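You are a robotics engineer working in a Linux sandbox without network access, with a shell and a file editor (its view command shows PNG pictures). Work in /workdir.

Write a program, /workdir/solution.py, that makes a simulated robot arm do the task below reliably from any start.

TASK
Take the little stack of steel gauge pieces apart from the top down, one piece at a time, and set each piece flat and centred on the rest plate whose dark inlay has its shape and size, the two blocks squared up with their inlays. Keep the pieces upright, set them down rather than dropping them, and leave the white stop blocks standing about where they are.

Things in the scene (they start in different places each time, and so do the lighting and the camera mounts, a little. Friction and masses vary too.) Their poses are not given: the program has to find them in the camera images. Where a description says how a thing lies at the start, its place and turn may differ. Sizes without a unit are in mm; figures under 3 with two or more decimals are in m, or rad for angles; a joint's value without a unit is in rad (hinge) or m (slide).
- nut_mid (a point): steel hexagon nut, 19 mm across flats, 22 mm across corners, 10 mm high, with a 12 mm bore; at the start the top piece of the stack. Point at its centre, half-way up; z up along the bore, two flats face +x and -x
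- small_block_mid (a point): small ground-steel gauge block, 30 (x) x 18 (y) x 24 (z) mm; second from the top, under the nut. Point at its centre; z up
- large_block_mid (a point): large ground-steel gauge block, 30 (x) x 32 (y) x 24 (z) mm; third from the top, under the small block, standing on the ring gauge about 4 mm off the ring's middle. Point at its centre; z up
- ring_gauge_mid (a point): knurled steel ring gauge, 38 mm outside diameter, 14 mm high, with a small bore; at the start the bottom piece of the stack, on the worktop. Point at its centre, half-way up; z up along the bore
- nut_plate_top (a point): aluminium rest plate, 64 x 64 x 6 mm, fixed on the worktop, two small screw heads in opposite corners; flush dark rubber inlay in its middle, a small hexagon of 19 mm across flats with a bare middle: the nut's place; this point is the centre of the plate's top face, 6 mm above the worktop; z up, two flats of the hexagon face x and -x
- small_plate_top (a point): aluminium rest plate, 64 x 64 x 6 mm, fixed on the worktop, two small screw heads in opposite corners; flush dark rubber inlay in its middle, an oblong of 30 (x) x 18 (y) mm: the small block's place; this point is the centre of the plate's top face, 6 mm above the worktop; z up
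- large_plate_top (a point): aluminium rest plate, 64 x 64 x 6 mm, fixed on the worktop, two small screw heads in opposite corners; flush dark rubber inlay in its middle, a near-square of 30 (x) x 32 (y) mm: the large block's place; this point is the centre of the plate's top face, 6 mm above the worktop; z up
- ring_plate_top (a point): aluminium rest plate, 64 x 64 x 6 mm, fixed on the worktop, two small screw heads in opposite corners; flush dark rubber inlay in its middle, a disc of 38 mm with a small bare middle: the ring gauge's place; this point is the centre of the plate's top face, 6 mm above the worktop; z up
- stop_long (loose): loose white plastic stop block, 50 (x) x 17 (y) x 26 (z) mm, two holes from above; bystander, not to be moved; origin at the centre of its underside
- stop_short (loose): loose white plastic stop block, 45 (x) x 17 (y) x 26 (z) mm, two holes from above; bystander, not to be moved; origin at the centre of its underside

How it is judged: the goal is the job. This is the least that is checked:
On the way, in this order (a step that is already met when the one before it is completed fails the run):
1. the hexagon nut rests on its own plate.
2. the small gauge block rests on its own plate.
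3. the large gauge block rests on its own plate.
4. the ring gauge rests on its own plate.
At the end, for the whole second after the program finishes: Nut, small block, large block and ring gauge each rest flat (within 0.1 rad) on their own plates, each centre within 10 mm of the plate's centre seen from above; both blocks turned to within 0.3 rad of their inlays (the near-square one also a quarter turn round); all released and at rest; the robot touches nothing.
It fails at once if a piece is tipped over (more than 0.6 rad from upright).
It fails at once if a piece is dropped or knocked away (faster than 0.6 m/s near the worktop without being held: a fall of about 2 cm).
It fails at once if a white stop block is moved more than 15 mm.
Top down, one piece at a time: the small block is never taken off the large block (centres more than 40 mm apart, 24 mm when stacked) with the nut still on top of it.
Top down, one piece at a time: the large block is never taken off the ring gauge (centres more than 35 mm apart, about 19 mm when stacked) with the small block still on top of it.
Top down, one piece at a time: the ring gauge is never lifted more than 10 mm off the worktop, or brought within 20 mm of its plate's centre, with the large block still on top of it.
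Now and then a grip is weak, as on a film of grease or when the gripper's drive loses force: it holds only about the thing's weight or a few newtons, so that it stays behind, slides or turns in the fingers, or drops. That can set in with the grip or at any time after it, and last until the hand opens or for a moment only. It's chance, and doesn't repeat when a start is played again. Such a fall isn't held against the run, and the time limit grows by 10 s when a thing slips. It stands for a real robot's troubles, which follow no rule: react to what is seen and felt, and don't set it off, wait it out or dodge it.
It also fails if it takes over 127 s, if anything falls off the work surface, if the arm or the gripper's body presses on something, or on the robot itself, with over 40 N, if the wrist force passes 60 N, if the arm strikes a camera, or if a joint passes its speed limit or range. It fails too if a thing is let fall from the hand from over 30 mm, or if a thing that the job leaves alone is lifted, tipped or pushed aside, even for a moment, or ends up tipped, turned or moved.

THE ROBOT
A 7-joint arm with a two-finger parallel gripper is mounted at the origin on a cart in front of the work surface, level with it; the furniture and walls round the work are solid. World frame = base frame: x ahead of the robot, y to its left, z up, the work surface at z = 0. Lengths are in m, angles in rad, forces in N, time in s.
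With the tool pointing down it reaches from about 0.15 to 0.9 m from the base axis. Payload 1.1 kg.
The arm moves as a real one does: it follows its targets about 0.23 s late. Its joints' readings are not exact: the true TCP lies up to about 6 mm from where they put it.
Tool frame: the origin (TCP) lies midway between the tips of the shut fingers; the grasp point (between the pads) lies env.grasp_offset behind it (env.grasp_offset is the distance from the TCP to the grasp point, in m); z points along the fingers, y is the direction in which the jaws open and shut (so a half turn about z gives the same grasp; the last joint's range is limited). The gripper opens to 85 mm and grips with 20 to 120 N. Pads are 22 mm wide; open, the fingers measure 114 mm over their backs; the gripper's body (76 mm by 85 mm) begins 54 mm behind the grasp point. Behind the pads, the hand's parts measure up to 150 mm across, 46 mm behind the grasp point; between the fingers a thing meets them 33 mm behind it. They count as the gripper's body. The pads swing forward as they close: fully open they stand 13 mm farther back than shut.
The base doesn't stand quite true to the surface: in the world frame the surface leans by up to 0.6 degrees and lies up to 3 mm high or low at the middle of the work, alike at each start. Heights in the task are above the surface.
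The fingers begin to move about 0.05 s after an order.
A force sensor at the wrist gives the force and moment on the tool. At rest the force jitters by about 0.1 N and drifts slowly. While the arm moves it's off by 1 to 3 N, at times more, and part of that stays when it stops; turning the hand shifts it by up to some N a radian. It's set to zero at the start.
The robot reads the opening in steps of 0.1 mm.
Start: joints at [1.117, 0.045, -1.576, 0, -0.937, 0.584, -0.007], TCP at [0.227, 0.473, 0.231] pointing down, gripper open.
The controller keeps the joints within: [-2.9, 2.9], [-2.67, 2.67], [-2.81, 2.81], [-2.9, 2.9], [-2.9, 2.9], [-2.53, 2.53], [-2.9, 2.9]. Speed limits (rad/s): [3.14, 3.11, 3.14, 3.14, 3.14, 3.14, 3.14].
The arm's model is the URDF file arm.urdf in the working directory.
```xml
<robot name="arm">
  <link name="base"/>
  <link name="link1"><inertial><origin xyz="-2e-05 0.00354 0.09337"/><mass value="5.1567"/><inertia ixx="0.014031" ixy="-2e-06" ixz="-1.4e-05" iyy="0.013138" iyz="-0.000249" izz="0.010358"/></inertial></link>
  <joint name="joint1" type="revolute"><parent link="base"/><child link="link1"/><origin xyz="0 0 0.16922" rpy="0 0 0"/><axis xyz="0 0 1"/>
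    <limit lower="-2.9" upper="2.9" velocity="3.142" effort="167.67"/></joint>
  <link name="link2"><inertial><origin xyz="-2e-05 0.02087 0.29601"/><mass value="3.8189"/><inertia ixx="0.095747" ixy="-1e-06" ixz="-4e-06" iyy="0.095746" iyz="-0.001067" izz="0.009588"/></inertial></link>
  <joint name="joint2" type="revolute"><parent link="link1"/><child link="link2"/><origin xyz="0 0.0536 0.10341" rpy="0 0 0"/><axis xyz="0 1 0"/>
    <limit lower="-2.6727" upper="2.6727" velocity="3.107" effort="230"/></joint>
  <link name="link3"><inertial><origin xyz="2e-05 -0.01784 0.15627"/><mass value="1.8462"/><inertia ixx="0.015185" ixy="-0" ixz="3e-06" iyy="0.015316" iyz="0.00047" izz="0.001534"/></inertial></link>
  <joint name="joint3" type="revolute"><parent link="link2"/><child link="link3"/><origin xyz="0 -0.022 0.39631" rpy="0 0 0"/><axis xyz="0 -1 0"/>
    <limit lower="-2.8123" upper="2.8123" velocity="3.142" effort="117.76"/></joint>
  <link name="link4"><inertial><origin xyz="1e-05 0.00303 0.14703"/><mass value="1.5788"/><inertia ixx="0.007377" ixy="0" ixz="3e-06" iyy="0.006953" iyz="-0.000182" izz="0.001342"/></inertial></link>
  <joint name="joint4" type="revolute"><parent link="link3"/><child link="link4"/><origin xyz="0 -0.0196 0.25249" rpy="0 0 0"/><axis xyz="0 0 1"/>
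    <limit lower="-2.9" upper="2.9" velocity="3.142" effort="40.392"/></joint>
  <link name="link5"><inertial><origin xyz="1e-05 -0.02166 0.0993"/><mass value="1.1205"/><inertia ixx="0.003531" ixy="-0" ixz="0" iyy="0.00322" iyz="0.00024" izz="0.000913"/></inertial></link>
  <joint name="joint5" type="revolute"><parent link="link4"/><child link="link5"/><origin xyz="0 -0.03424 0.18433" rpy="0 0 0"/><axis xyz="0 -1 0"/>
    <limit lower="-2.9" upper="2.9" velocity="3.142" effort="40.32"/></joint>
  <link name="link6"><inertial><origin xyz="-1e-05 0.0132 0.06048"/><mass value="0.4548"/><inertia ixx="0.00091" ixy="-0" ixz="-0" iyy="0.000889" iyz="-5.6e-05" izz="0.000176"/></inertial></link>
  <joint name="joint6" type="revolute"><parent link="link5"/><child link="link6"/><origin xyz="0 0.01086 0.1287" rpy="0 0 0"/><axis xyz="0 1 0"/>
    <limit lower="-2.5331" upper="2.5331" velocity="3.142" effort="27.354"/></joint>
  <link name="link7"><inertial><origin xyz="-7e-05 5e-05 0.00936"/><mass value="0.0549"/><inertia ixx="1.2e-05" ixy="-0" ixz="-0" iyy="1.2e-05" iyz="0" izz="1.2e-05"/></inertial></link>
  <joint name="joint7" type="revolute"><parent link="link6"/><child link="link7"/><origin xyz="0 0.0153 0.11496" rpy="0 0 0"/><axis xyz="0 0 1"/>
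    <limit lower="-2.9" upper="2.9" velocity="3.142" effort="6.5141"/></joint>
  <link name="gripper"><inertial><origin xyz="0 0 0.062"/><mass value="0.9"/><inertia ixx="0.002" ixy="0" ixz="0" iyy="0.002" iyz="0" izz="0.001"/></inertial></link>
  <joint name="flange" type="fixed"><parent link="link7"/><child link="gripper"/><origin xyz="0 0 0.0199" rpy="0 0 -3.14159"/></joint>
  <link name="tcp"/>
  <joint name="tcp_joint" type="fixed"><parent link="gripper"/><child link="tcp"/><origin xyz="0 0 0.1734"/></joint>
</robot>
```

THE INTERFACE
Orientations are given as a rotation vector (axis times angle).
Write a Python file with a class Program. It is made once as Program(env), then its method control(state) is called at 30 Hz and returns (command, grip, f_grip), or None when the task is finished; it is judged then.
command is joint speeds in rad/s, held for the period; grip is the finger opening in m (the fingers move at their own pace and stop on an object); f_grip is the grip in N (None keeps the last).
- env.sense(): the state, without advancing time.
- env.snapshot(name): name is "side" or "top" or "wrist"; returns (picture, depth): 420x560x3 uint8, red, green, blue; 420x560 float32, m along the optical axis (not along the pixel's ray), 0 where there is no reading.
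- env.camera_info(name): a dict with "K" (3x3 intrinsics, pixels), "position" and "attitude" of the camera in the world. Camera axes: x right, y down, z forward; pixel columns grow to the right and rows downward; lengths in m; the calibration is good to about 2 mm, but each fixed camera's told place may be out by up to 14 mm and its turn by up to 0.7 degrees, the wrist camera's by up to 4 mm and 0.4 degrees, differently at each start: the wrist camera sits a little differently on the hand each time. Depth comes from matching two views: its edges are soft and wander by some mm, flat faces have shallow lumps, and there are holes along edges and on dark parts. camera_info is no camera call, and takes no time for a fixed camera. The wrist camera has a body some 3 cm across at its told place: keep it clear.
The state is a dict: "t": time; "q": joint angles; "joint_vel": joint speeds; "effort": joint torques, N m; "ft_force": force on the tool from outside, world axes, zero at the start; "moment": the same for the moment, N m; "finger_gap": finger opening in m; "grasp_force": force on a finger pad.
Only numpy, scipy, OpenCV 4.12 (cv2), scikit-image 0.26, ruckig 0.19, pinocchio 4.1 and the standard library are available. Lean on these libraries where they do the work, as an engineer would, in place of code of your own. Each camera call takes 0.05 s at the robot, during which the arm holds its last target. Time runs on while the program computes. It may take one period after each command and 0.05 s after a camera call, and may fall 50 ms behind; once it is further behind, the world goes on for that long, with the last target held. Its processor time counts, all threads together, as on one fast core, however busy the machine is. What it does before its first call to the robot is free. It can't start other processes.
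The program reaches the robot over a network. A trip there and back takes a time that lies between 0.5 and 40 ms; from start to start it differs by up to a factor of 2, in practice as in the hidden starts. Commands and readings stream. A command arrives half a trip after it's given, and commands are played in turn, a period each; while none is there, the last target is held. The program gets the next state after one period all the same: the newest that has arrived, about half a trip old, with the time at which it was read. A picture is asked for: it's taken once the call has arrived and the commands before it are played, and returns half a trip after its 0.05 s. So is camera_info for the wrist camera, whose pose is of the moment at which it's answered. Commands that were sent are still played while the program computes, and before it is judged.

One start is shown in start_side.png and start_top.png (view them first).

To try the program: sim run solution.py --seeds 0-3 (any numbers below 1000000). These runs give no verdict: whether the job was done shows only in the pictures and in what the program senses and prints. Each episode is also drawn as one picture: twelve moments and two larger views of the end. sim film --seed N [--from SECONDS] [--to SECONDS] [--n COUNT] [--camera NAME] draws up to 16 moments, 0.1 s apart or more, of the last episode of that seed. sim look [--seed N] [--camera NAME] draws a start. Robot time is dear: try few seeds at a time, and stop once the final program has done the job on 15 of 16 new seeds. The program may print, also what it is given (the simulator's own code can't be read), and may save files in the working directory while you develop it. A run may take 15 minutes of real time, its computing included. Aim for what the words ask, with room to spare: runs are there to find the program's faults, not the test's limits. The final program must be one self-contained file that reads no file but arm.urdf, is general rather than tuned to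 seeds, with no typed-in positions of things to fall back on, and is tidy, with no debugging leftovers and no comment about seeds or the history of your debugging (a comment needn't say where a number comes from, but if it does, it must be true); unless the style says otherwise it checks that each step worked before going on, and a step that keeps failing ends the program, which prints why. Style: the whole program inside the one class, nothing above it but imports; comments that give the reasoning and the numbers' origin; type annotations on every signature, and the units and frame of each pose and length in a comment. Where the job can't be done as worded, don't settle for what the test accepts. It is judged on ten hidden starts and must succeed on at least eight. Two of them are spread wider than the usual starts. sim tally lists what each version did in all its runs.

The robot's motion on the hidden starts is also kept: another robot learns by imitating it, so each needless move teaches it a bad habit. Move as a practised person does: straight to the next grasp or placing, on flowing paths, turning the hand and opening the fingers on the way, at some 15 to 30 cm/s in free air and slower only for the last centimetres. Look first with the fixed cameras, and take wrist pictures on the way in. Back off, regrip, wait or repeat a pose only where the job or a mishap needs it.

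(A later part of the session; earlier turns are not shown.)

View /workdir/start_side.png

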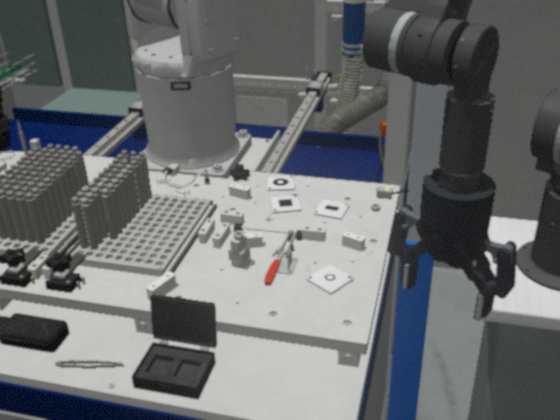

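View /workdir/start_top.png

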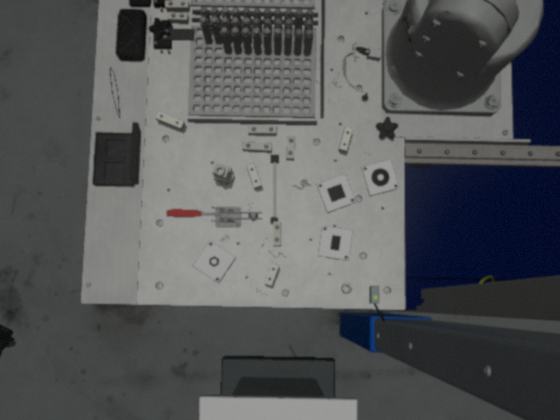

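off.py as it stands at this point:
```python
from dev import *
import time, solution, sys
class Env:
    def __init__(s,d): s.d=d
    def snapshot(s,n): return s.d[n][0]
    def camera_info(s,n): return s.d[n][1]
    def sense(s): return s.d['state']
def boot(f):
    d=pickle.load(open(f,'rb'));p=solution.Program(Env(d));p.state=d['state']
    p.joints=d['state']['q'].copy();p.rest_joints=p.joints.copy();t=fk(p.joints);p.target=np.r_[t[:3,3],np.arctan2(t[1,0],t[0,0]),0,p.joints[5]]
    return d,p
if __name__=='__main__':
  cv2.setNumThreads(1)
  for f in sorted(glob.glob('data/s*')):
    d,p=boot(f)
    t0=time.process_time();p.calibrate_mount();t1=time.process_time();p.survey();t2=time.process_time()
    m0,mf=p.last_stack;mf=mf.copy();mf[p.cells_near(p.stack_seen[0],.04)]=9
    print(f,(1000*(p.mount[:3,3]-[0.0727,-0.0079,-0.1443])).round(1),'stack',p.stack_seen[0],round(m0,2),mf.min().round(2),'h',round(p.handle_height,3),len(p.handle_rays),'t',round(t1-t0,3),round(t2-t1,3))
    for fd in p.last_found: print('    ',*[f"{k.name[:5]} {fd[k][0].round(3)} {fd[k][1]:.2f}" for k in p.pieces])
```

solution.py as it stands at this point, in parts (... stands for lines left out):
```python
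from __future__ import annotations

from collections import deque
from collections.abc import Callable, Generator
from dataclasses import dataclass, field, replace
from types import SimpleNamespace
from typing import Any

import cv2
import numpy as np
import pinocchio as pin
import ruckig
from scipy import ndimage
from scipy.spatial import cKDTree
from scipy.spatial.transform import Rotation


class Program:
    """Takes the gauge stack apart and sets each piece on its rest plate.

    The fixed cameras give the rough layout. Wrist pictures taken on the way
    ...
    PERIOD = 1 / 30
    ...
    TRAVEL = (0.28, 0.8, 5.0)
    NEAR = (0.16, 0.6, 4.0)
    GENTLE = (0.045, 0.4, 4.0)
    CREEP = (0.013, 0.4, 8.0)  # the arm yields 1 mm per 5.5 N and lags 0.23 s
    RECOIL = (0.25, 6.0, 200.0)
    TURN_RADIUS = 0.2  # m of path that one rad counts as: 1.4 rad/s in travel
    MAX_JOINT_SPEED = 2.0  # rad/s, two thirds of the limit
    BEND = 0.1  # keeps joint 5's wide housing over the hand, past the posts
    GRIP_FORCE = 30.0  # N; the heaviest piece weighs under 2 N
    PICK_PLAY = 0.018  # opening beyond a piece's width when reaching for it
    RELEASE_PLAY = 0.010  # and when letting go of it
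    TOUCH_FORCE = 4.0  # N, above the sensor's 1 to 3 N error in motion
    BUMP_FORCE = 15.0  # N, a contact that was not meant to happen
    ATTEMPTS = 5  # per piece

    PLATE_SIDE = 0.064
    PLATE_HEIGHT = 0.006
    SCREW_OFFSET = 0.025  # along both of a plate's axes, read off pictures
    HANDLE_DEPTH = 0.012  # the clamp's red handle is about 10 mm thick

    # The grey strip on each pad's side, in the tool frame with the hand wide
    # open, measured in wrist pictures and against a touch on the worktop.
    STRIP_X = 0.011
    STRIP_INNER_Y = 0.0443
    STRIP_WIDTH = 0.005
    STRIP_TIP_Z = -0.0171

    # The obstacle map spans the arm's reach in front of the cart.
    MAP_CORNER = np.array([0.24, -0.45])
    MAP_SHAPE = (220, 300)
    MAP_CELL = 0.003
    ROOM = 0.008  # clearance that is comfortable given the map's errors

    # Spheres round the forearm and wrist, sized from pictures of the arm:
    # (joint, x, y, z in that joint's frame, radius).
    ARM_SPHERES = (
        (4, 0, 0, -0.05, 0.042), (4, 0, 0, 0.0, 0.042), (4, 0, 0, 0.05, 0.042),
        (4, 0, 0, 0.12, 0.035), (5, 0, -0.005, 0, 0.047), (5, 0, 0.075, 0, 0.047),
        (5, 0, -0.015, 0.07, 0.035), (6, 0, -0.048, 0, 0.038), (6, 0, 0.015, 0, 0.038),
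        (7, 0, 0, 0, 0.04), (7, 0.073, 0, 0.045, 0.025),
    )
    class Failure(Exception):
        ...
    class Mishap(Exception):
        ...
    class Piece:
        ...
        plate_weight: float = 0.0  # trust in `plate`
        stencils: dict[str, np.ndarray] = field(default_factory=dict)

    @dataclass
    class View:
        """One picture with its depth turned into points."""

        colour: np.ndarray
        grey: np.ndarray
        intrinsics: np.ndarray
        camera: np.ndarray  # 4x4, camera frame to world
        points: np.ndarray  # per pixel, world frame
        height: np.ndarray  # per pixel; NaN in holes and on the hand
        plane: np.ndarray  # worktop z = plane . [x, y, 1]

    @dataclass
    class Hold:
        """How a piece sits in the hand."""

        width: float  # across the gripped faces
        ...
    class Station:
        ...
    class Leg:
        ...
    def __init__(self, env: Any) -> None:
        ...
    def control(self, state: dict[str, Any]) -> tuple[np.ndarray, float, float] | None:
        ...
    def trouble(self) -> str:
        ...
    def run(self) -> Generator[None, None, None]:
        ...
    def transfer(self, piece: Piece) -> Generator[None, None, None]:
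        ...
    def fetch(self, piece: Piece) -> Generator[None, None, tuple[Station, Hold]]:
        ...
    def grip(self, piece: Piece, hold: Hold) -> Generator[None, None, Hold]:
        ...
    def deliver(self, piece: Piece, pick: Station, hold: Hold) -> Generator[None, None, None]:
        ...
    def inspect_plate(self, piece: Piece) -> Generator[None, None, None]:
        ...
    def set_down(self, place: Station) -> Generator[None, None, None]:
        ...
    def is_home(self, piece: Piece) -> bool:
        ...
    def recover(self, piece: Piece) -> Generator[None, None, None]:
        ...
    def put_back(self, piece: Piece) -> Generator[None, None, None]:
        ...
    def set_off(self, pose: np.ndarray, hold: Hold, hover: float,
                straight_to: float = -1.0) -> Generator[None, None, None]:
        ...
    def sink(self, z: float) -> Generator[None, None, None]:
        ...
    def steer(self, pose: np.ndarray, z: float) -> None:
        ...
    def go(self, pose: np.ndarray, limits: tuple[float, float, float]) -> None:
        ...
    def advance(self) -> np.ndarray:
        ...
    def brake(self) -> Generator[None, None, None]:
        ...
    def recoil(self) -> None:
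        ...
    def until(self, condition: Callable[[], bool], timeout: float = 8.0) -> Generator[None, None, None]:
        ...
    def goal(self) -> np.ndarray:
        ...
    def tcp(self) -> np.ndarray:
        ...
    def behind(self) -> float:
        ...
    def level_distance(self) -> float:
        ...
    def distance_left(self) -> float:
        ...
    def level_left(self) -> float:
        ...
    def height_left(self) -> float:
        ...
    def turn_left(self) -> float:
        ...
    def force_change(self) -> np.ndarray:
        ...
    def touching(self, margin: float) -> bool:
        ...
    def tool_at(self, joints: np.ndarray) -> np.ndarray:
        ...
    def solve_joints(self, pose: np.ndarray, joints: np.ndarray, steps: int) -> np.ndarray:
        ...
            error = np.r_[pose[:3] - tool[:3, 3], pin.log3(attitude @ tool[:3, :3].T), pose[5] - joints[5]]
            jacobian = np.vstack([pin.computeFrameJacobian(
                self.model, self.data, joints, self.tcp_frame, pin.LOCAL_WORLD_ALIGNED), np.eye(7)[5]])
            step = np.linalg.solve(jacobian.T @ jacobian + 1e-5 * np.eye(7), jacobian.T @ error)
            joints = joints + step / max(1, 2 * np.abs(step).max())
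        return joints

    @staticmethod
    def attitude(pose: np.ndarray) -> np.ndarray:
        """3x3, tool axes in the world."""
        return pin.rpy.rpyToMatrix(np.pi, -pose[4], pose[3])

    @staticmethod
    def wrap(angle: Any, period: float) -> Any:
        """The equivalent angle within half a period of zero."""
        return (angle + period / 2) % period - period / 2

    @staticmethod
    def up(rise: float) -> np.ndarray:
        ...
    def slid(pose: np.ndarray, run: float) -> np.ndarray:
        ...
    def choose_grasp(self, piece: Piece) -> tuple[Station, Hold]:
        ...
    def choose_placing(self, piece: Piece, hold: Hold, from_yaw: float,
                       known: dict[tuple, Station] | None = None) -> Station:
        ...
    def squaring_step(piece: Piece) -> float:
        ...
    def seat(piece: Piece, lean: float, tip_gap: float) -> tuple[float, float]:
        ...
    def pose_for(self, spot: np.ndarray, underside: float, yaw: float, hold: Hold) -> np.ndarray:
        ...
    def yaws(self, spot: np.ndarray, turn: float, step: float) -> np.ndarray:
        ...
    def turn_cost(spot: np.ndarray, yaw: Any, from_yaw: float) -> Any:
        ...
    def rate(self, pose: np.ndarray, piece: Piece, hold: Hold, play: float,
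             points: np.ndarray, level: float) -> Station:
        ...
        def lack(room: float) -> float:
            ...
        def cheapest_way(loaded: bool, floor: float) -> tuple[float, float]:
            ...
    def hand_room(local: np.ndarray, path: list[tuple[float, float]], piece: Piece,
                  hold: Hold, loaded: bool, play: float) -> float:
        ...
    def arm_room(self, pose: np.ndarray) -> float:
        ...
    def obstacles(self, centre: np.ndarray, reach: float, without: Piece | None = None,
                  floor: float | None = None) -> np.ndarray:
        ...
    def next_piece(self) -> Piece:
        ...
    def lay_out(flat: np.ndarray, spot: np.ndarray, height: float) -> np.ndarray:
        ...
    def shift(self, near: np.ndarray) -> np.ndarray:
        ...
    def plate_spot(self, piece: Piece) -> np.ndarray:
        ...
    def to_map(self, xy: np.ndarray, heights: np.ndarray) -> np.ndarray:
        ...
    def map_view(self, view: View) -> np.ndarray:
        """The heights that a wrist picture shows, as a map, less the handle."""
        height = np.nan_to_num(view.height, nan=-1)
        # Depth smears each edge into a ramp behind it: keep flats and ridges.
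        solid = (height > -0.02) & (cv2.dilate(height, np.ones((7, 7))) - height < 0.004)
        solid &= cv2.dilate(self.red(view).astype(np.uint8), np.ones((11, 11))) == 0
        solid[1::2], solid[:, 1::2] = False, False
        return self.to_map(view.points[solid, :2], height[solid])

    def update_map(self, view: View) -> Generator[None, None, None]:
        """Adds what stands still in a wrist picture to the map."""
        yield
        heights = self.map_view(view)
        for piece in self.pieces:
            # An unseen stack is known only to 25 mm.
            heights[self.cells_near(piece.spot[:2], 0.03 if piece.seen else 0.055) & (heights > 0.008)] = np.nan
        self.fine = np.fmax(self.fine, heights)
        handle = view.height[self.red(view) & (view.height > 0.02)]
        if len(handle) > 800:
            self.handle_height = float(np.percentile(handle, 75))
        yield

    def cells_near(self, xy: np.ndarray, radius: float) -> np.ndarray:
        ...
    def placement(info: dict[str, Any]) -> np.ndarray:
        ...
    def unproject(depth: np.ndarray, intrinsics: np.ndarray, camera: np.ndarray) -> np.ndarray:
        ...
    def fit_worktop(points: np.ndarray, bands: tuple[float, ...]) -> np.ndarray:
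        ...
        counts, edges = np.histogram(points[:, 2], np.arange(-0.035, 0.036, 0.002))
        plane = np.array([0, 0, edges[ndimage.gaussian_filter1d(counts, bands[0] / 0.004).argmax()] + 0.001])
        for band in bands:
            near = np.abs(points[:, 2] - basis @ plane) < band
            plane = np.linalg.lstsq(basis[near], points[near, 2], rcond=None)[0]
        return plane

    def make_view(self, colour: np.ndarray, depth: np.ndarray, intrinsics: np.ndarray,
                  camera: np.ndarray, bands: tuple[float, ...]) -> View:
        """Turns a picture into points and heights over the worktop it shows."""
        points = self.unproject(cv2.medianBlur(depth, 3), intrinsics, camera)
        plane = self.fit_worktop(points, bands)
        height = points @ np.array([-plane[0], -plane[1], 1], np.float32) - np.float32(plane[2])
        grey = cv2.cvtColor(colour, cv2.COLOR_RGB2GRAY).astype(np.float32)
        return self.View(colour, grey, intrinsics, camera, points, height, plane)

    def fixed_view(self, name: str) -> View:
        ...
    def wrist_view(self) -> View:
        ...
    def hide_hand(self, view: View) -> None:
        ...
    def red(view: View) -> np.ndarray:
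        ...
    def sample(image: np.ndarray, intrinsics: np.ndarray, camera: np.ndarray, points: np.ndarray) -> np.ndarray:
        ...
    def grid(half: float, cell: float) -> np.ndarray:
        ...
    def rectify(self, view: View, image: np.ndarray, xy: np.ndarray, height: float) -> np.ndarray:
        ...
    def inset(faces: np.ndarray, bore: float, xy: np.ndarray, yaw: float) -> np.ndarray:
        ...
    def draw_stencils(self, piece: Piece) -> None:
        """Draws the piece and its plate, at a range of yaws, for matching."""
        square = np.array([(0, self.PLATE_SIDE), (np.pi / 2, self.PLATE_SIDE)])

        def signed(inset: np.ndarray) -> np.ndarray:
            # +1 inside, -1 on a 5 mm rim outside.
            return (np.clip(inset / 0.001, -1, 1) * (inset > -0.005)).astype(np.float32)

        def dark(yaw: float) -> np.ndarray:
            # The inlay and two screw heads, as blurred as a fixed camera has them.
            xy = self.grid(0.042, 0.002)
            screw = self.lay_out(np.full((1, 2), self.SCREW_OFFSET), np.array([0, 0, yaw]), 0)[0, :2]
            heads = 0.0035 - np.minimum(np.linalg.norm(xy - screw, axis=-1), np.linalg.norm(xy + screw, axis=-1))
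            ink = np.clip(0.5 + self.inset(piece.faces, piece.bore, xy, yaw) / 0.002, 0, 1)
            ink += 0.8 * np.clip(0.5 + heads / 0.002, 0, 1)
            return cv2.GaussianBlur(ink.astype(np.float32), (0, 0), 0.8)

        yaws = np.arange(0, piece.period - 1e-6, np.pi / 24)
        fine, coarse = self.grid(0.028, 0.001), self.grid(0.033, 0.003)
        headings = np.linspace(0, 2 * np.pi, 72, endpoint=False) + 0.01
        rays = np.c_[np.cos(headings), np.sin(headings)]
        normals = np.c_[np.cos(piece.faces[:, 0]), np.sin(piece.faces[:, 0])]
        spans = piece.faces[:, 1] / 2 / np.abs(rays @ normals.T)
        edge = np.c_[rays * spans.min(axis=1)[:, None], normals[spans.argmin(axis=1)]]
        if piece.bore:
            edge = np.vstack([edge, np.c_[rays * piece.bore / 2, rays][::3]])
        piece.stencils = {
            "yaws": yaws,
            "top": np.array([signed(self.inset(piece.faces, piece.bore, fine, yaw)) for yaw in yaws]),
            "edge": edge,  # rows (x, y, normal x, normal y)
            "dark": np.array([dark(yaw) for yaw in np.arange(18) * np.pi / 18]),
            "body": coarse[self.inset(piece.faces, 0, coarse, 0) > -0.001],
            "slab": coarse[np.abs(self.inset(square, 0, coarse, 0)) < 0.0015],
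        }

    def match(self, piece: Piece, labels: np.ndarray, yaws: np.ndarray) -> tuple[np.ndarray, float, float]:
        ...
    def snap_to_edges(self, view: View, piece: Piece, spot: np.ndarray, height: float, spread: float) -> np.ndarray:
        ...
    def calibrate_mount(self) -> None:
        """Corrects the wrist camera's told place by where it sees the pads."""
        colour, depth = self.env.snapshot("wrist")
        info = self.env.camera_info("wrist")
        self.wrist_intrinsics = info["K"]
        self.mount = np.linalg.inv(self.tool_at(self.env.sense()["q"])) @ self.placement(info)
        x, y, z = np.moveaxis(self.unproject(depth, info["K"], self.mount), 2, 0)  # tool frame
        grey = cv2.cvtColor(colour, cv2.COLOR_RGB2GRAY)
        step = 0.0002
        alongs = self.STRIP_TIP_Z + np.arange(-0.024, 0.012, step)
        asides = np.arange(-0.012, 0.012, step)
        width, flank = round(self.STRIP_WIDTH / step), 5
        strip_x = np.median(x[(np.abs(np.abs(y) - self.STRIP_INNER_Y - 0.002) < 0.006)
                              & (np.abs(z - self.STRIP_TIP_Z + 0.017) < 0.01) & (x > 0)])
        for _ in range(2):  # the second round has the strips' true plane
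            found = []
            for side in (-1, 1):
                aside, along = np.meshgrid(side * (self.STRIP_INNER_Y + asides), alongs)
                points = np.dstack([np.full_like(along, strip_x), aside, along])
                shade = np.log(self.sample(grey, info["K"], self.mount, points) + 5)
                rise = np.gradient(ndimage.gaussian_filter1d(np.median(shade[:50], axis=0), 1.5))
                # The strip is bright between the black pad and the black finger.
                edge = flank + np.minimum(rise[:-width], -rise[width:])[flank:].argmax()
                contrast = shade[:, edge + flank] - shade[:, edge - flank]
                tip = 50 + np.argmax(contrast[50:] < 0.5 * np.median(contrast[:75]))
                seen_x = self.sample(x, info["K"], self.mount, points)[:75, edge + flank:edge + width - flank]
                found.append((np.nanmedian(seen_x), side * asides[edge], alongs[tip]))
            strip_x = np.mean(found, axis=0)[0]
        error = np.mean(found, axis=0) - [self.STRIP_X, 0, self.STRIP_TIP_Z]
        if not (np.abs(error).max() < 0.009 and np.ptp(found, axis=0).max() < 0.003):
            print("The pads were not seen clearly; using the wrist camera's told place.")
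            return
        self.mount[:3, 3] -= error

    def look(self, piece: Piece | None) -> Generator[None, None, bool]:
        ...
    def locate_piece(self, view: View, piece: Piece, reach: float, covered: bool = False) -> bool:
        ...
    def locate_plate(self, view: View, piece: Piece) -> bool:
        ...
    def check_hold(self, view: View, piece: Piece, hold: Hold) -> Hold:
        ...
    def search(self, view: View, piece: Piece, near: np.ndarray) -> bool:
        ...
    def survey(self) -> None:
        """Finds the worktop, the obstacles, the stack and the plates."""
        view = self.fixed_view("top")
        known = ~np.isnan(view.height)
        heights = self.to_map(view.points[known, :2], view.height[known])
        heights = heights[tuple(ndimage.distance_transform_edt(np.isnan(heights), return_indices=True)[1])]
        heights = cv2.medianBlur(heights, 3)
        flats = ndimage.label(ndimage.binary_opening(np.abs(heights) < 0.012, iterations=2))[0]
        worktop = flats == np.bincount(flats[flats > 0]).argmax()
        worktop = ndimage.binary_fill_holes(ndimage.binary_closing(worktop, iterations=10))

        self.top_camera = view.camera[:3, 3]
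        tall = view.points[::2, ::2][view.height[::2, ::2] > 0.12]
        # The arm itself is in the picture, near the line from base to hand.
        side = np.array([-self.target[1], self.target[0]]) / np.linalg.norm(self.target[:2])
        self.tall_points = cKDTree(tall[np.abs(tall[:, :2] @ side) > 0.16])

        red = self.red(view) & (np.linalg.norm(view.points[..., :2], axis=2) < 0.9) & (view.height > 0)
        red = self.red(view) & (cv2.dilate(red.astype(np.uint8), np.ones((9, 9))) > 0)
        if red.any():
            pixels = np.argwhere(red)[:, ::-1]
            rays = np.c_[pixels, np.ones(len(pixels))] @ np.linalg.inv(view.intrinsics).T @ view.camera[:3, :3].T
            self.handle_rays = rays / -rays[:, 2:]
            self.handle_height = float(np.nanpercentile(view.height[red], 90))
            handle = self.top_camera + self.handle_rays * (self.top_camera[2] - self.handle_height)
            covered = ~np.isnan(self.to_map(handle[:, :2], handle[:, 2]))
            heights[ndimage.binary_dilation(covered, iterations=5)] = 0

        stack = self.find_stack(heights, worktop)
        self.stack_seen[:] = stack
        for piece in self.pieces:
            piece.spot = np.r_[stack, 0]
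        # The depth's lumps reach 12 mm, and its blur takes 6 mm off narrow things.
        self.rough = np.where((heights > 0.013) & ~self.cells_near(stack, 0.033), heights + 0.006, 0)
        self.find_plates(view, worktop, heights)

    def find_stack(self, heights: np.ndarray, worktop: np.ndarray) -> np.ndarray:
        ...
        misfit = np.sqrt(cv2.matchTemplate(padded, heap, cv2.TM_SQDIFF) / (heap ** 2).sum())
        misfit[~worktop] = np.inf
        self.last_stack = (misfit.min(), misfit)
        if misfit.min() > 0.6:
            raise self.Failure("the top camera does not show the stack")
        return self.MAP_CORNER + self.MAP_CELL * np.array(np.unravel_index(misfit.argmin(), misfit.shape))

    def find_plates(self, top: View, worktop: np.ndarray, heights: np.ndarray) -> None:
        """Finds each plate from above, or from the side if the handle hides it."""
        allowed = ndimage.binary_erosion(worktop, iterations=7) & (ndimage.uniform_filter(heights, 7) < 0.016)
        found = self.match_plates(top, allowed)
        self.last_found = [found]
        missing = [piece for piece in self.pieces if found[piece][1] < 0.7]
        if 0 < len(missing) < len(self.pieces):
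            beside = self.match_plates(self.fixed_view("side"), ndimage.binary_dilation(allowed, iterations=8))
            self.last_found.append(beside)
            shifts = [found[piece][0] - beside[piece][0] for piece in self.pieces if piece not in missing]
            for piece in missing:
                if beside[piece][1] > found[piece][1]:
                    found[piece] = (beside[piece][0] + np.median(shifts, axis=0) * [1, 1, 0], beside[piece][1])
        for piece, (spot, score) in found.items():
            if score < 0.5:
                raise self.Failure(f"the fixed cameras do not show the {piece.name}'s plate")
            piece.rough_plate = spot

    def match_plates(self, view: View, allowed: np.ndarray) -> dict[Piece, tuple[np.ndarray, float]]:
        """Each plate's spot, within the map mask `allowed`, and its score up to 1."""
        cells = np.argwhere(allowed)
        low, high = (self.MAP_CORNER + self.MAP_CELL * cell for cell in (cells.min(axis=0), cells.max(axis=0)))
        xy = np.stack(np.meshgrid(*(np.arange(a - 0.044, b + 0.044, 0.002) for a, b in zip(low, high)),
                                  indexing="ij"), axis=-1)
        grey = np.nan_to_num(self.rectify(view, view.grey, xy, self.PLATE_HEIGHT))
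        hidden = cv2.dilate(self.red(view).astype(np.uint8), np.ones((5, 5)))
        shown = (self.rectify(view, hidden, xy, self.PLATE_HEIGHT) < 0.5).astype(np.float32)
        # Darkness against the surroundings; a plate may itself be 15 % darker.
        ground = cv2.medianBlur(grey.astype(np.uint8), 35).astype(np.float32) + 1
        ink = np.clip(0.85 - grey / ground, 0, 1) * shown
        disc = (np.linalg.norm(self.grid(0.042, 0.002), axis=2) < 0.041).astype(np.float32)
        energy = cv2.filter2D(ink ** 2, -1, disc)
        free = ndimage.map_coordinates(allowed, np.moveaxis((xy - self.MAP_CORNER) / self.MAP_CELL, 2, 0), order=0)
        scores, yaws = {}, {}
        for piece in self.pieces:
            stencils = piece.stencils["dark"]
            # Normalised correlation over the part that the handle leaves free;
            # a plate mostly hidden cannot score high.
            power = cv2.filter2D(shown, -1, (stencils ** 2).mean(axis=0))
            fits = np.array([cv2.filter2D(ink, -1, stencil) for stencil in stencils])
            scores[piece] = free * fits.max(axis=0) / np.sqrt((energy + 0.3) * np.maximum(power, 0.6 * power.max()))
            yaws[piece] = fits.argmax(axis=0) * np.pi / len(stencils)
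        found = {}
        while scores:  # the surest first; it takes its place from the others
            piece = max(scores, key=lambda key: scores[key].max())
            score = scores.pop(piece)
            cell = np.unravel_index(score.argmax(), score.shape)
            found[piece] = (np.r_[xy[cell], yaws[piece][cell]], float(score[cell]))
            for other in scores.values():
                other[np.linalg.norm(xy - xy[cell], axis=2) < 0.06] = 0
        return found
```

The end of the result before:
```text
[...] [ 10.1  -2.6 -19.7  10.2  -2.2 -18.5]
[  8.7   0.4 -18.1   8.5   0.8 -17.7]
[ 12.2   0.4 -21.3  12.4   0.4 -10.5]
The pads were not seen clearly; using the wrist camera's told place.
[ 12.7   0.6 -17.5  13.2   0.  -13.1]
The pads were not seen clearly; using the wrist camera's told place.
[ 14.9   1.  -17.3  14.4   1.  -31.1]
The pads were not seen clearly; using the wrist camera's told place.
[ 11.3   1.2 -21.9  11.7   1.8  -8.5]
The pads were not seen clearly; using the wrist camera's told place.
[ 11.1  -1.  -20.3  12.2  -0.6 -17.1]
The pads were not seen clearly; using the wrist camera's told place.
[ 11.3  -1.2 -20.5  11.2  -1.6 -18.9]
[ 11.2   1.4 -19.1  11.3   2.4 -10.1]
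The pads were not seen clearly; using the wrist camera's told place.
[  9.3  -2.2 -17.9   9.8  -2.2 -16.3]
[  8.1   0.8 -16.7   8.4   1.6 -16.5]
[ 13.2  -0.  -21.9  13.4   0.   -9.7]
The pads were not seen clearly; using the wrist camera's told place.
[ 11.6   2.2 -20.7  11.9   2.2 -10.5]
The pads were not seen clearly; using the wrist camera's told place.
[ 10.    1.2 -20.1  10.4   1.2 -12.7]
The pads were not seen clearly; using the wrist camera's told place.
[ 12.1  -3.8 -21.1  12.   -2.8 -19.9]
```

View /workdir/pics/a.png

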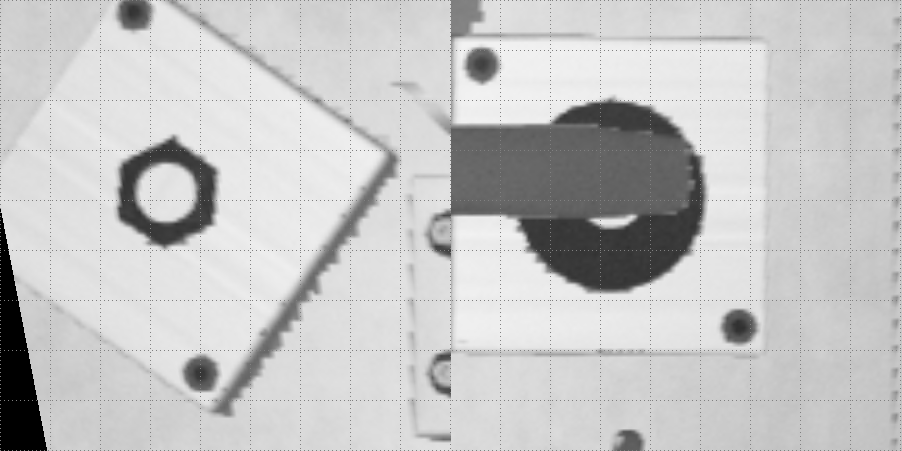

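```bash
cd /workdir; python - <<'E'
s=open('solution.py').read()
def rep(a,b):
    global s
    assert s.count(a)==1,(s.count(a),a)
    s=s.replace(a,b)
a=s.index("                contrast = shade[:, edge + flank]");b=s.index("            print(\"The pads were not")
s=s[:a]+'''                ending = np.gradient(ndimage.gaussian_filter1d(shade[:, edge - flank], 2))[50:]
                seen_x = self.sample(x, info["K"], self.mount, points)[:75, edge + flank:edge + width - flank]
                found.append((np.nanmedian(seen_x), side * asides[edge], alongs[50 + ending.argmax()], ending.max()))
            strip_x, aside = np.mean(found, axis=0)[:2]
        # Of the two tips, trust the one that stands out more from what is behind.
        tip_z = max(found, key=lambda strip: strip[3])[2]
        error = np.array([strip_x - self.STRIP_X, aside, tip_z - self.STRIP_TIP_Z])
        if not (np.abs(error).max() < 0.009 and np.ptp(found, axis=0)[:2].max() < 0.003):
'''+s[b:]
rep("SCREW_OFFSET = 0.025","SCREW_OFFSET = 0.026")
rep("self.handle_height = float(np.nanpercentile(view.height[red], 90))","self.handle_height = float(np.nanpercentile(view.height[red], 90)) + self.BLUR_LOSS")
rep("""        # The depth's lumps reach 12 mm, and its blur takes 6 mm off narrow things.
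""","""        # Lumps in the top camera's depth reach 12 mm.
""")
rep("heights + 0.006, 0)","heights + self.BLUR_LOSS, 0)")
rep("    ROOM = 0.008 ","    BLUR_LOSS = 0.008  # by which the top camera's depth understates narrow things\n    ROOM = 0.008 ")
a=s.index("        def dark(yaw");b=s.index("        yaws = np.arange(0, piece.period")
s=s[:a]+'''        def blurred(inset: np.ndarray) -> np.ndarray:
            # As soft as a fixed camera has it, flattened to one row.
            return cv2.GaussianBlur(np.clip(0.5 + inset / 0.002, 0, 1).astype(np.float32), (0, 0), 0.8).ravel()

        wide, plate_yaws = self.grid(0.042, 0.002), np.arange(24) * np.pi / 24
        screws = self.SCREW_OFFSET * np.sqrt(2) * np.c_[np.cos(plate_yaws + np.pi / 4), np.sin(plate_yaws + np.pi / 4)]
'''+s[b:]
rep('''            "dark": np.array([dark(yaw) for yaw in np.arange(18) * np.pi / 18]),
''','''            "inlay": np.array([blurred(self.inset(piece.faces, piece.bore, wide, yaw)) for yaw in plate_yaws]).T,
            "screws": np.array([sum(blurred(0.0035 - np.linalg.norm(wide - end * screw, axis=2)) for end in (-1, 1))
                                for screw in screws]).T,
''')
a=s.index("    def find_plates")
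s=s[:a]+'''    def find_plates(self, top: View, worktop: np.ndarray, heights: np.ndarray) -> None:
        """Finds the plates from above, and from the side where the handle hides one."""
        allowed = ndimage.binary_erosion(worktop, iterations=7) & (ndimage.uniform_filter(heights, 7) < 0.016)
        cells = self.MAP_CORNER + self.MAP_CELL * np.moveaxis(np.indices(self.MAP_SHAPE), 0, 2)
        # Candidates are the darkest blobs, and the ground behind the handle.
        blobs = cv2.GaussianBlur(self.ink(top, cells, self.MAP_CELL)[0], (0, 0), 2.5) * allowed
        peaks = (blobs == ndimage.maximum_filter(blobs, 11)) & (blobs > 0.03)
        places = list(cells[peaks][np.argsort(-blobs[peaks])[:12]])
        behind = self.top_camera[:2] + self.handle_rays[:, :2] * self.top_camera[2]
        places += list(0.02 * np.unique(np.rint(behind / 0.02), axis=0))
        fits = np.array([self.match_plates(top, place, 0.012) for place in places])  # place, piece, fit

        doubtful = np.flatnonzero(fits[..., 4].min(axis=1) < 0.95)
        sure = np.where(fits[..., 4] >= 0.95, fits[..., 3], 0)
        marks = [fits[sure[:, index].argmax(), index] for index in range(len(self.pieces))]
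        if min(mark[3] * (mark[4] >= 0.95) for mark in marks) < 0.85:
            side = self.fixed_view("side")
            # The clearest plates tie the side camera to the top one.
            ties = [(self.match_plates(side, mark[:2], 0.04)[index], mark) for index, mark in enumerate(marks)]
            other, mark = max(ties, key=lambda tie: tie[0][3] * tie[1][3] / (0.3 + abs(tie[1][1] - behind[:, 1].mean())) ** 0.1)
            shift = other[:2] - mark[:2]
            for index in doubtful:
                beside = self.match_plates(side, places[index] + shift, 0.016)
                beside[:, :2] -= shift
                fits[index, :, :3] = np.where(fits[index, :, 4:] > 0.5, fits[index, :, :3], beside[:, :3])
                share = 0.6 * fits[index, :, 4]
                fits[index, :, 3] = share * fits[index, :, 3] + (1 - share) * beside[:, 3]

        # One plate to a place: the best sum over each plate's best few places.
        shortlists = [fits[np.argsort(-fits[:, index, 3])[:5], index] for index in range(len(self.pieces))]
        choices = [np.array(choice) for choice in itertools.product(*shortlists)]
        choices = [choice for choice in choices if pdist(choice[:, :2]).min() > 0.055]
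        best = max(choices, key=lambda choice: choice[:, 3].sum(), default=np.zeros((4, 5)))
        self.last_found = (best, fits)
        for piece, fit in zip(self.pieces, best):
            if fit[3] < 0.5:
                raise self.Failure(f"the fixed cameras do not show the {piece.name}'s plate")
            piece.rough_plate = fit[:3]

    def ink(self, view: View, xy: np.ndarray, cell: float) -> tuple[np.ndarray, np.ndarray]:
        """Darkness (0 to 1) on a grid at plate height, and where the handle lets it show."""
        grey = np.nan_to_num(self.rectify(view, view.grey, xy, self.PLATE_HEIGHT))
        hidden = cv2.dilate(self.red(view).astype(np.uint8), np.ones((5, 5)))
        shown = (self.rectify(view, hidden, xy, self.PLATE_HEIGHT) < 0.5).astype(np.float32)
        # Against the median of a plate's breadth, which is the bare metal.
        ground = cv2.medianBlur(grey.astype(np.uint8), int(self.PLATE_SIDE / cell) | 1).astype(np.float32) + 1
        return np.clip(0.92 - grey / ground, 0, 1) * shown, shown

    def match_plates(self, view: View, place: np.ndarray, reach: float) -> np.ndarray:
        """Each plate's best fit within `reach` of the xy `place`.

        Rows are (x, y, yaw, score up to 1, share of the inlay in view). The
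        score is a normalised correlation over what is in view.
        """
        offsets = self.grid(reach, 0.002).reshape(-1, 2)
        disc = (np.linalg.norm(self.grid(0.042, 0.002), axis=2) < 0.041)
        ink, shown = (sliding_window_view(layer, disc.shape).reshape(len(offsets), -1)
                      for layer in self.ink(view, place + self.grid(0.042 + reach, 0.002), 0.002))
        energy = (ink ** 2 @ disc.ravel().astype(np.float32))[:, None] + 0.3
        screws = self.pieces[0].stencils["screws"]
        # Screw heads tell a plate from other dark things of an inlay's size.
        screwed = np.clip(ink @ screws / (shown @ screws ** 2 + 1) / 0.25, 0, 1)
        rows = []
        for piece in self.pieces:
            inlay = piece.stencils["inlay"]
            stencil = inlay + 0.7 * screws
            scores = ink @ stencil / np.sqrt(energy * (shown @ stencil ** 2 + 0.3)) * (0.7 + 0.3 * screwed)
            at, turn = np.unravel_index(scores.argmax(), scores.shape)
            rows.append([*(place + offsets[at]), turn * np.pi / inlay.shape[1], scores[at, turn],
                         shown[at] @ inlay[:, turn] / inlay[:, turn].sum()])
        return np.array(rows)
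'''
rep("from collections import deque\n","import itertools\nfrom collections import deque\n")
rep("from types import SimpleNamespace\n","")
rep("from scipy import ndimage\n","from numpy.lib.stride_tricks import sliding_window_view\nfrom scipy import ndimage\n")
rep("from scipy.spatial.transform","from scipy.spatial.distance import pdist\nfrom scipy.spatial.transform")
rep('''            other, mark = max(ties, key=lambda tie: tie[0][3] * tie[1][3] / (0.3 + abs(tie[1][1] - behind[:, 1].mean())) ** 0.1)
            shift = other[:2] - mark[:2]
''','''            ties.sort(key=lambda tie: -tie[0][3] * tie[1][3])
            shift = np.mean([other[:2] - mark[:2] for other, mark in ties[:2]], axis=0)
''')
# red mask cached in the view
rep("        plane: np.ndarray  # worktop z","        red: np.ndarray  # mask of the pixels on the clamp's handle\n        plane: np.ndarray  # worktop z")
rep("        return self.View(colour, grey, intrinsics, camera, points, height, plane)","""        red, green, blue = cv2.split(colour.astype(np.int16))
        return self.View(grey, intrinsics, camera, points, height, 2 * red > 3 * np.maximum(green, blue) + 20, plane)""")
rep("        colour: np.ndarray\n","")
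a=s.index("    @staticmethod\n    def red(");b=s.index("    @staticmethod\n    def sample(")
s=s[:a]+s[b:]
s=s.replace("self.red(view)","view.red")
open('solution.py','w').write(s)
s=open('off.py').read()
s=s[:s.index("    for fd in")]+'''    best,fits=p.last_found
    for i,b in enumerate(best):
        far=np.linalg.norm(fits[:,i,:2]-b[:2],axis=1)>.03
        print('   ',b.round(2),'2nd',fits[far,i,3].max().round(2),end='')
    print()
'''
open('off.py','w').write(s)
E
OMP_NUM_THREADS=1 OPENBLAS_NUM_THREADS=1 python off.py
```

```text
data/s00.pkl [ 1.5 -1.7  2.8] stack [ 0.426 -0.168] 0.25 0.57 h 0.053 224 t 0.018 0.343
    [ 0.58 -0.08  2.75  0.66  1.  ] 2nd 0.69    [0.62 0.22 2.49 0.91 1.  ] 2nd 0.8    [ 0.72 -0.22  2.23  0.87  1.  ] 2nd 0.91    [0.45 0.24 3.01 0.94 1.  ] 2nd 0.86
data/s01.pkl [0.9 2.4 2.6] stack [0.603 0.159] 0.38 0.55 h 0.059 237 t 0.011 0.324
    [0.63 0.04 0.39 0.64 1.  ] 2nd 0.76    [0.43 0.24 0.   0.97 1.  ] 2nd 0.83    [ 0.44 -0.14  0.    0.98  1.  ] 2nd 0.88    [ 0.52 -0.05  2.88  0.97  1.  ] 2nd 0.86
data/s02.pkl [ 2.4 -0.6  1. ] stack [ 0.588 -0.024] 0.28 0.54 h 0.054 218 t 0.013 0.312
    [0.65 0.02 1.31 0.65 1.  ] 2nd 0.74    [ 0.63 -0.18  2.75  0.97  1.  ] 2nd 0.83    [0.43 0.11 0.13 0.98 1.  ] 2nd 0.88    [0.61 0.2  2.75 0.96 1.  ] 2nd 0.87
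data/s03.pkl [-1.3 -0.4  4.2] stack [ 0.6   -0.147] 0.36 0.56 h 0.048 218 t 0.011 0.251
    [0.52 0.05 0.65 0.74 1.  ] 2nd 0.77    [0.42 0.2  0.   0.97 1.  ] 2nd 0.84    [ 0.48 -0.21  0.52  0.99  1.  ] 2nd 0.88    [ 0.45 -0.1   2.88  0.98  1.  ] 2nd 0.86
data/s04.pkl [-1.9 -0.3  0.4] stack [ 0.552 -0.045] 0.3 0.52 h 0.056 245 t 0.01 0.291
    [0.49 0.02 2.49 0.66 1.  ] 2nd 0.77    [ 0.61 -0.14  0.    0.98  1.  ] 2nd 0.76    [ 0.7  -0.21  2.23  0.88  1.  ] 2nd 0.88    [0.41 0.19 0.13 0.97 1.  ] 2nd 0.87
data/s05.pkl [-3.6 -1.   0. ] stack [0.453 0.081] 0.24 0.58 h 0.05 215 t 0.01 0.272
    [0.5  0.01 2.49 0.66 1.  ] 2nd 0.73    [0.57 0.21 2.75 0.94 1.  ] 2nd 0.84    [ 0.56 -0.06  0.39  0.98  1.  ] 2nd 0.88    [ 0.55 -0.2   2.62  0.97  1.  ] 2nd 0.88
data/s06.pkl [-0.5 -1.5  4.9] stack [0.435 0.222] 0.18 0.59 h 0.054 204 t 0.01 0.276
    [0.52 0.05 0.65 0.73 1.  ] 2nd 0.73    [ 0.48 -0.14  0.39  0.96  1.  ] 2nd 0.8    [ 0.57 -0.05  0.39  0.94  1.  ] 2nd 0.86    [0.57 0.23 3.01 0.93 1.  ] 2nd 0.85
data/s07.pkl [-0.6  0.8  2.9] stack [0.597 0.159] 0.25 0.55 h 0.057 242 t 0.01 0.352
    [0.51 0.01 2.49 0.7  1.  ] 2nd 0.76    [ 0.56 -0.18  2.88  0.97  1.  ] 2nd 0.84    [0.41 0.14 0.13 0.97 1.  ] 2nd 0.88    [ 0.47 -0.09  0.65  0.98  1.  ] 2nd 0.86
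data/s08.pkl [-0.2  1.4  3.4] stack [0.438 0.18 ] 0.25 0.52 h 0.053 221 t 0.015 0.36
    [0.51 0.01 2.49 0.69 1.  ] 2nd 0.76    [ 0.46 -0.2   2.88  0.98  1.  ] 2nd 0.84    [ 0.58 -0.2   3.01  0.98  1.  ] 2nd 0.88    [ 0.54 -0.09  0.13  0.98  1.  ] 2nd 0.86
data/s09.pkl [-0.3 -1.9  2.1] stack [0.66  0.183] 0.36 0.61 h 0.05 217 t 0.01 0.307
    [0.52 0.02 2.49 0.66 1.  ] 2nd 0.75    [ 0.65 -0.12  2.62  0.96  1.  ] 2nd 0.84    [ 0.5  -0.18  0.39  0.98  1.  ] 2nd 0.88    [0.44 0.2  0.26 0.97 1.  ] 2nd 0.87
data/s10.pkl [1.5 2.2 0.9] stack [ 0.564 -0.06 ] 0.23 0.58 h 0.053 212 t 0.01 0.265
    [0.4  0.13 0.52 0.65 1.  ] 2nd 0.62    [0.57 0.23 3.01 0.79 1.  ] 2nd 0.79    [ 0.71 -0.21  2.23  0.87  1.  ] 2nd 0.93    [ 0.45 -0.12  0.52  0.95  1.  ] 2nd 0.86
data/s11.pkl [ 2.7 -1.2 -0.3] stack [ 0.42  -0.069] 0.24 0.56 h 0.053 238 t 0.01 0.297
    [ 0.5  -0.08  2.36  0.65  1.  ] 2nd 0.73    [0.37 0.22 0.   0.94 1.  ] 2nd 0.83    [ 0.47 -0.16  0.39  0.97  1.  ] 2nd 0.85    [0.61 0.14 0.13 0.95 1.  ] 2nd 0.85
data/s12.pkl [-2.3 -0.   4.7] stack [0.609 0.195] 0.28 0.58 h 0.053 215 t 0.01 0.257
    [0.64 0.03 1.18 0.66 1.  ] 2nd 0.74    [ 0.6  -0.2   0.    0.96  1.  ] 2nd 0.84    [ 0.48 -0.07  0.    0.98  1.  ] 2nd 0.88    [0.42 0.18 2.75 0.97 1.  ] 2nd 0.87
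data/s13.pkl [-0.7 -2.2  3.7] stack [0.45 0.12] 0.19 0.61 h 0.056 220 t 0.01 0.3
    [0.65 0.03 0.79 0.63 1.  ] 2nd 0.74    [ 0.48 -0.16  0.39  0.97  1.  ] 2nd 0.76    [ 0.62 -0.15  3.01  0.89  1.  ] 2nd 0.86    [ 0.72 -0.21  2.23  0.85  1.  ] 2nd 0.81
data/s14.pkl [ 0.8 -1.2  2.7] stack [ 0.531 -0.057] 0.25 0.62 h 0.052 238 t 0.01 0.274
    [0.64 0.03 0.39 0.58 1.  ] 2nd 0.76    [0.61 0.23 2.62 0.97 1.  ] 2nd 0.83    [ 0.46 -0.15  0.    0.98  1.  ] 2nd 0.88    [ 0.57 -0.16  2.88  0.97  1.  ] 2nd 0.86
data/s15.pkl [-1.   3.3  3.6] stack [0.651 0.159] 0.25 0.58 h 0.055 200 t 0.011 0.277
    [0.64 0.03 0.39 0.65 1.  ] 2nd 0.72    [ 0.58 -0.15  0.39  0.94  1.  ] 2nd 0.8    [ 0.48 -0.2   0.52  0.95  1.  ] 2nd 0.87    [ 0.48 -0.06  0.52  0.97  1.  ] 2nd 0.87
```

```bash
cd /workdir; cat > ed.py <<'E'
s=open('solution.py').read()
def rep(a,b):
    global s
    assert s.count(a)==1,(s.count(a),a)
    s=s.replace(a,b)
def between(a,b,new):
    global s
    assert s.count(a)==1,(s.count(a),a)
    i=s.index(a);j=s.index(b,i) if b else len(s);s=s[:i]+new+s[j:]
def save(): open('solution.py','w').write(s)
E
python - <<'E'
from ed import *
rep("self.MAP_CELL)[0], (0, 0), 2.5) * allowed","self.MAP_CELL)[0], (0, 0), 3.0)")
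rep("& (blobs > 0.03)\n","& (blobs > 0.05) & allowed\n")
rep("[:12]])","[:25]])")
rep("""# place, piece, fit
""","""# place, piece, fit
        flat = ndimage.map_coordinates(allowed, np.moveaxis((fits[..., :2] - self.MAP_CORNER) / self.MAP_CELL, 2, 0), order=0)
        fits[..., 3] *= flat
""")
rep("ndimage.binary_erosion(worktop, iterations=7)","ndimage.binary_erosion(worktop, iterations=8)")
rep("""astype(np.float32) + 1
""","""astype(np.float32)
        ground = np.maximum(ground, 0.75 * np.median(view.grey[np.abs(view.height) < 0.006]))
""")
save()
E
OMP_NUM_THREADS=1 OPENBLAS_NUM_THREADS=1 python off.py
```

```text
data/s00.pkl [ 1.5 -1.7  2.8] stack [ 0.426 -0.168] 0.25 0.57 h 0.053 224 t 0.014 0.146
    [ 0.59 -0.19  0.26  0.91  1.  ] 2nd 0.69    [0.62 0.22 2.49 0.9  1.  ] 2nd 0.79    [ 0.58 -0.08  2.75  0.9   1.  ] 2nd 0.84    [0.45 0.24 3.01 0.93 1.  ] 2nd 0.78
data/s01.pkl [0.9 2.4 2.6] stack [0.603 0.159] 0.38 0.55 h 0.059 237 t 0.011 0.163
    [ 0.6  -0.16  3.01  0.92  1.  ] 2nd 0.76    [0.43 0.24 0.   0.97 1.  ] 2nd 0.83    [ 0.44 -0.14  0.    0.98  1.  ] 2nd 0.88    [ 0.52 -0.05  2.88  0.98  1.  ] 2nd 0.86
data/s02.pkl [ 2.4 -0.6  1. ] stack [ 0.588 -0.024] 0.28 0.54 h 0.054 218 t 0.012 0.187
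    [ 0.47 -0.08  2.62  0.91  1.  ] 2nd 0.74    [ 0.63 -0.18  2.75  0.96  1.  ] 2nd 0.83    [0.43 0.11 0.13 0.98 1.  ] 2nd 0.87    [0.61 0.2  2.75 0.96 1.  ] 2nd 0.85
data/s03.pkl [-1.3 -0.4  4.2] stack [ 0.6   -0.147] 0.36 0.56 h 0.048 218 t 0.011 0.119
    [0.63 0.15 2.75 0.9  1.  ] 2nd 0.77    [0.42 0.2  0.   0.97 1.  ] 2nd 0.84    [ 0.48 -0.21  0.52  0.98  1.  ] 2nd 0.88    [ 0.45 -0.1   2.88  0.98  1.  ] 2nd 0.86
data/s04.pkl [-1.9 -0.3  0.4] stack [ 0.552 -0.045] 0.3 0.52 h 0.056 245 t 0.011 0.153
    [ 0.49 -0.18  2.75  0.91  1.  ] 2nd 0.77    [ 0.61 -0.14  0.    0.98  1.  ] 2nd 0.84    [0.53 0.22 3.01 0.98 0.61] 2nd 0.88    [0.41 0.19 0.13 0.97 1.  ] 2nd 0.84
data/s05.pkl [-3.6 -1.   0. ] stack [0.453 0.081] 0.24 0.58 h 0.05 215 t 0.014 0.164
    [ 0.47 -0.12  2.62  0.92  1.  ] 2nd 0.73    [0.57 0.21 2.75 0.94 1.  ] 2nd 0.84    [ 0.56 -0.06  0.39  0.98  1.  ] 2nd 0.88    [ 0.55 -0.2   2.62  0.97  1.  ] 2nd 0.85
data/s06.pkl [-0.5 -1.5  4.9] stack [0.435 0.222] 0.18 0.59 h 0.054 204 t 0.01 0.346
    [ 0.58 -0.16  2.88  0.85  1.  ] 2nd 0.72    [ 0.48 -0.14  0.39  0.95  1.  ] 2nd 0.79    [ 0.57 -0.05  0.39  0.93  1.  ] 2nd 0.83    [0.57 0.23 3.01 0.91 1.  ] 2nd 0.82
data/s07.pkl [-0.6  0.8  2.9] stack [0.597 0.159] 0.25 0.55 h 0.057 242 t 0.014 0.138
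    [ 0.58 -0.07  0.39  0.93  1.  ] 2nd 0.75    [ 0.56 -0.18  2.88  0.97  1.  ] 2nd 0.84    [0.41 0.14 0.13 0.97 1.  ] 2nd 0.87    [ 0.47 -0.09  0.65  0.97  1.  ] 2nd 0.86
data/s08.pkl [-0.2  1.4  3.4] stack [0.438 0.18 ] 0.25 0.52 h 0.053 221 t 0.01 0.138
    [0.64 0.21 3.01 0.95 1.  ] 2nd 0.78    [ 0.46 -0.2   2.88  0.98  1.  ] 2nd 0.84    [ 0.58 -0.2   3.01  0.98  1.  ] 2nd 0.88    [ 0.54 -0.09  0.13  0.97  1.  ] 2nd 0.86
data/s09.pkl [-0.3 -1.9  2.1] stack [0.66  0.183] 0.36 0.61 h 0.05 217 t 0.011 0.159
    [ 0.44 -0.07  0.52  0.89  1.  ] 2nd 0.75    [ 0.65 -0.12  2.62  0.96  1.  ] 2nd 0.84    [ 0.5  -0.18  0.39  0.98  1.  ] 2nd 0.88    [0.44 0.2  0.26 0.97 1.  ] 2nd 0.85
data/s10.pkl [1.5 2.2 0.9] stack [ 0.564 -0.06 ] 0.23 0.58 h 0.053 212 t 0.01 0.273
    [ 0.52 -0.19  0.39  0.87  1.  ] 2nd 0.64    [0.57 0.23 3.01 0.79 1.  ] 2nd 0.78    [0.4  0.13 0.52 0.92 1.  ] 2nd 0.85    [ 0.45 -0.12  0.52  0.95  1.  ] 2nd 0.8
data/s11.pkl [ 2.7 -1.2 -0.3] stack [ 0.42  -0.069] 0.24 0.56 h 0.053 238 t 0.01 0.358
    [ 0.6  -0.14  2.75  0.76  1.  ] 2nd 0.73    [0.37 0.22 0.   0.94 1.  ] 2nd 0.83    [ 0.47 -0.16  0.39  0.97  1.  ] 2nd 0.85    [0.61 0.14 0.13 0.94 1.  ] 2nd 0.84
data/s12.pkl [-2.3 -0.   4.7] stack [0.609 0.195] 0.28 0.58 h 0.053 215 t 0.01 0.155
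    [ 0.45 -0.19  2.62  0.93  1.  ] 2nd 0.74    [ 0.6  -0.2   0.    0.96  1.  ] 2nd 0.84    [ 0.48 -0.07  0.    0.98  1.  ] 2nd 0.88    [0.42 0.18 2.75 0.97 1.  ] 2nd 0.85
data/s13.pkl [-0.7 -2.2  3.7] stack [0.45 0.12] 0.19 0.61 h 0.056 220 t 0.01 0.34
    [ 0.47 -0.05  2.49  0.86  1.  ] 2nd 0.73    [ 0.48 -0.16  0.39  0.96  1.  ] 2nd 0.75    [ 0.62 -0.15  3.01  0.88  1.  ] 2nd 0.76    [0.53 0.24 0.   0.81 0.43] 2nd 0.77
data/s14.pkl [ 0.8 -1.2  2.7] stack [ 0.531 -0.057] 0.25 0.62 h 0.052 238 t 0.011 0.124
    [0.44 0.25 0.26 0.92 1.  ] 2nd 0.76    [0.61 0.23 2.62 0.97 1.  ] 2nd 0.83    [ 0.46 -0.15  0.    0.98  1.  ] 2nd 0.87    [ 0.57 -0.16  2.88  0.96  1.  ] 2nd 0.85
data/s15.pkl [-1.   3.3  3.6] stack [0.651 0.159] 0.25 0.58 h 0.055 200 t 0.01 0.135
    [0.41 0.2  3.01 0.86 1.  ] 2nd 0.71    [ 0.58 -0.15  0.39  0.93  1.  ] 2nd 0.8    [ 0.48 -0.2   0.52  0.94  1.  ] 2nd 0.86    [ 0.48 -0.06  0.52  0.96  1.  ] 2nd 0.82
```

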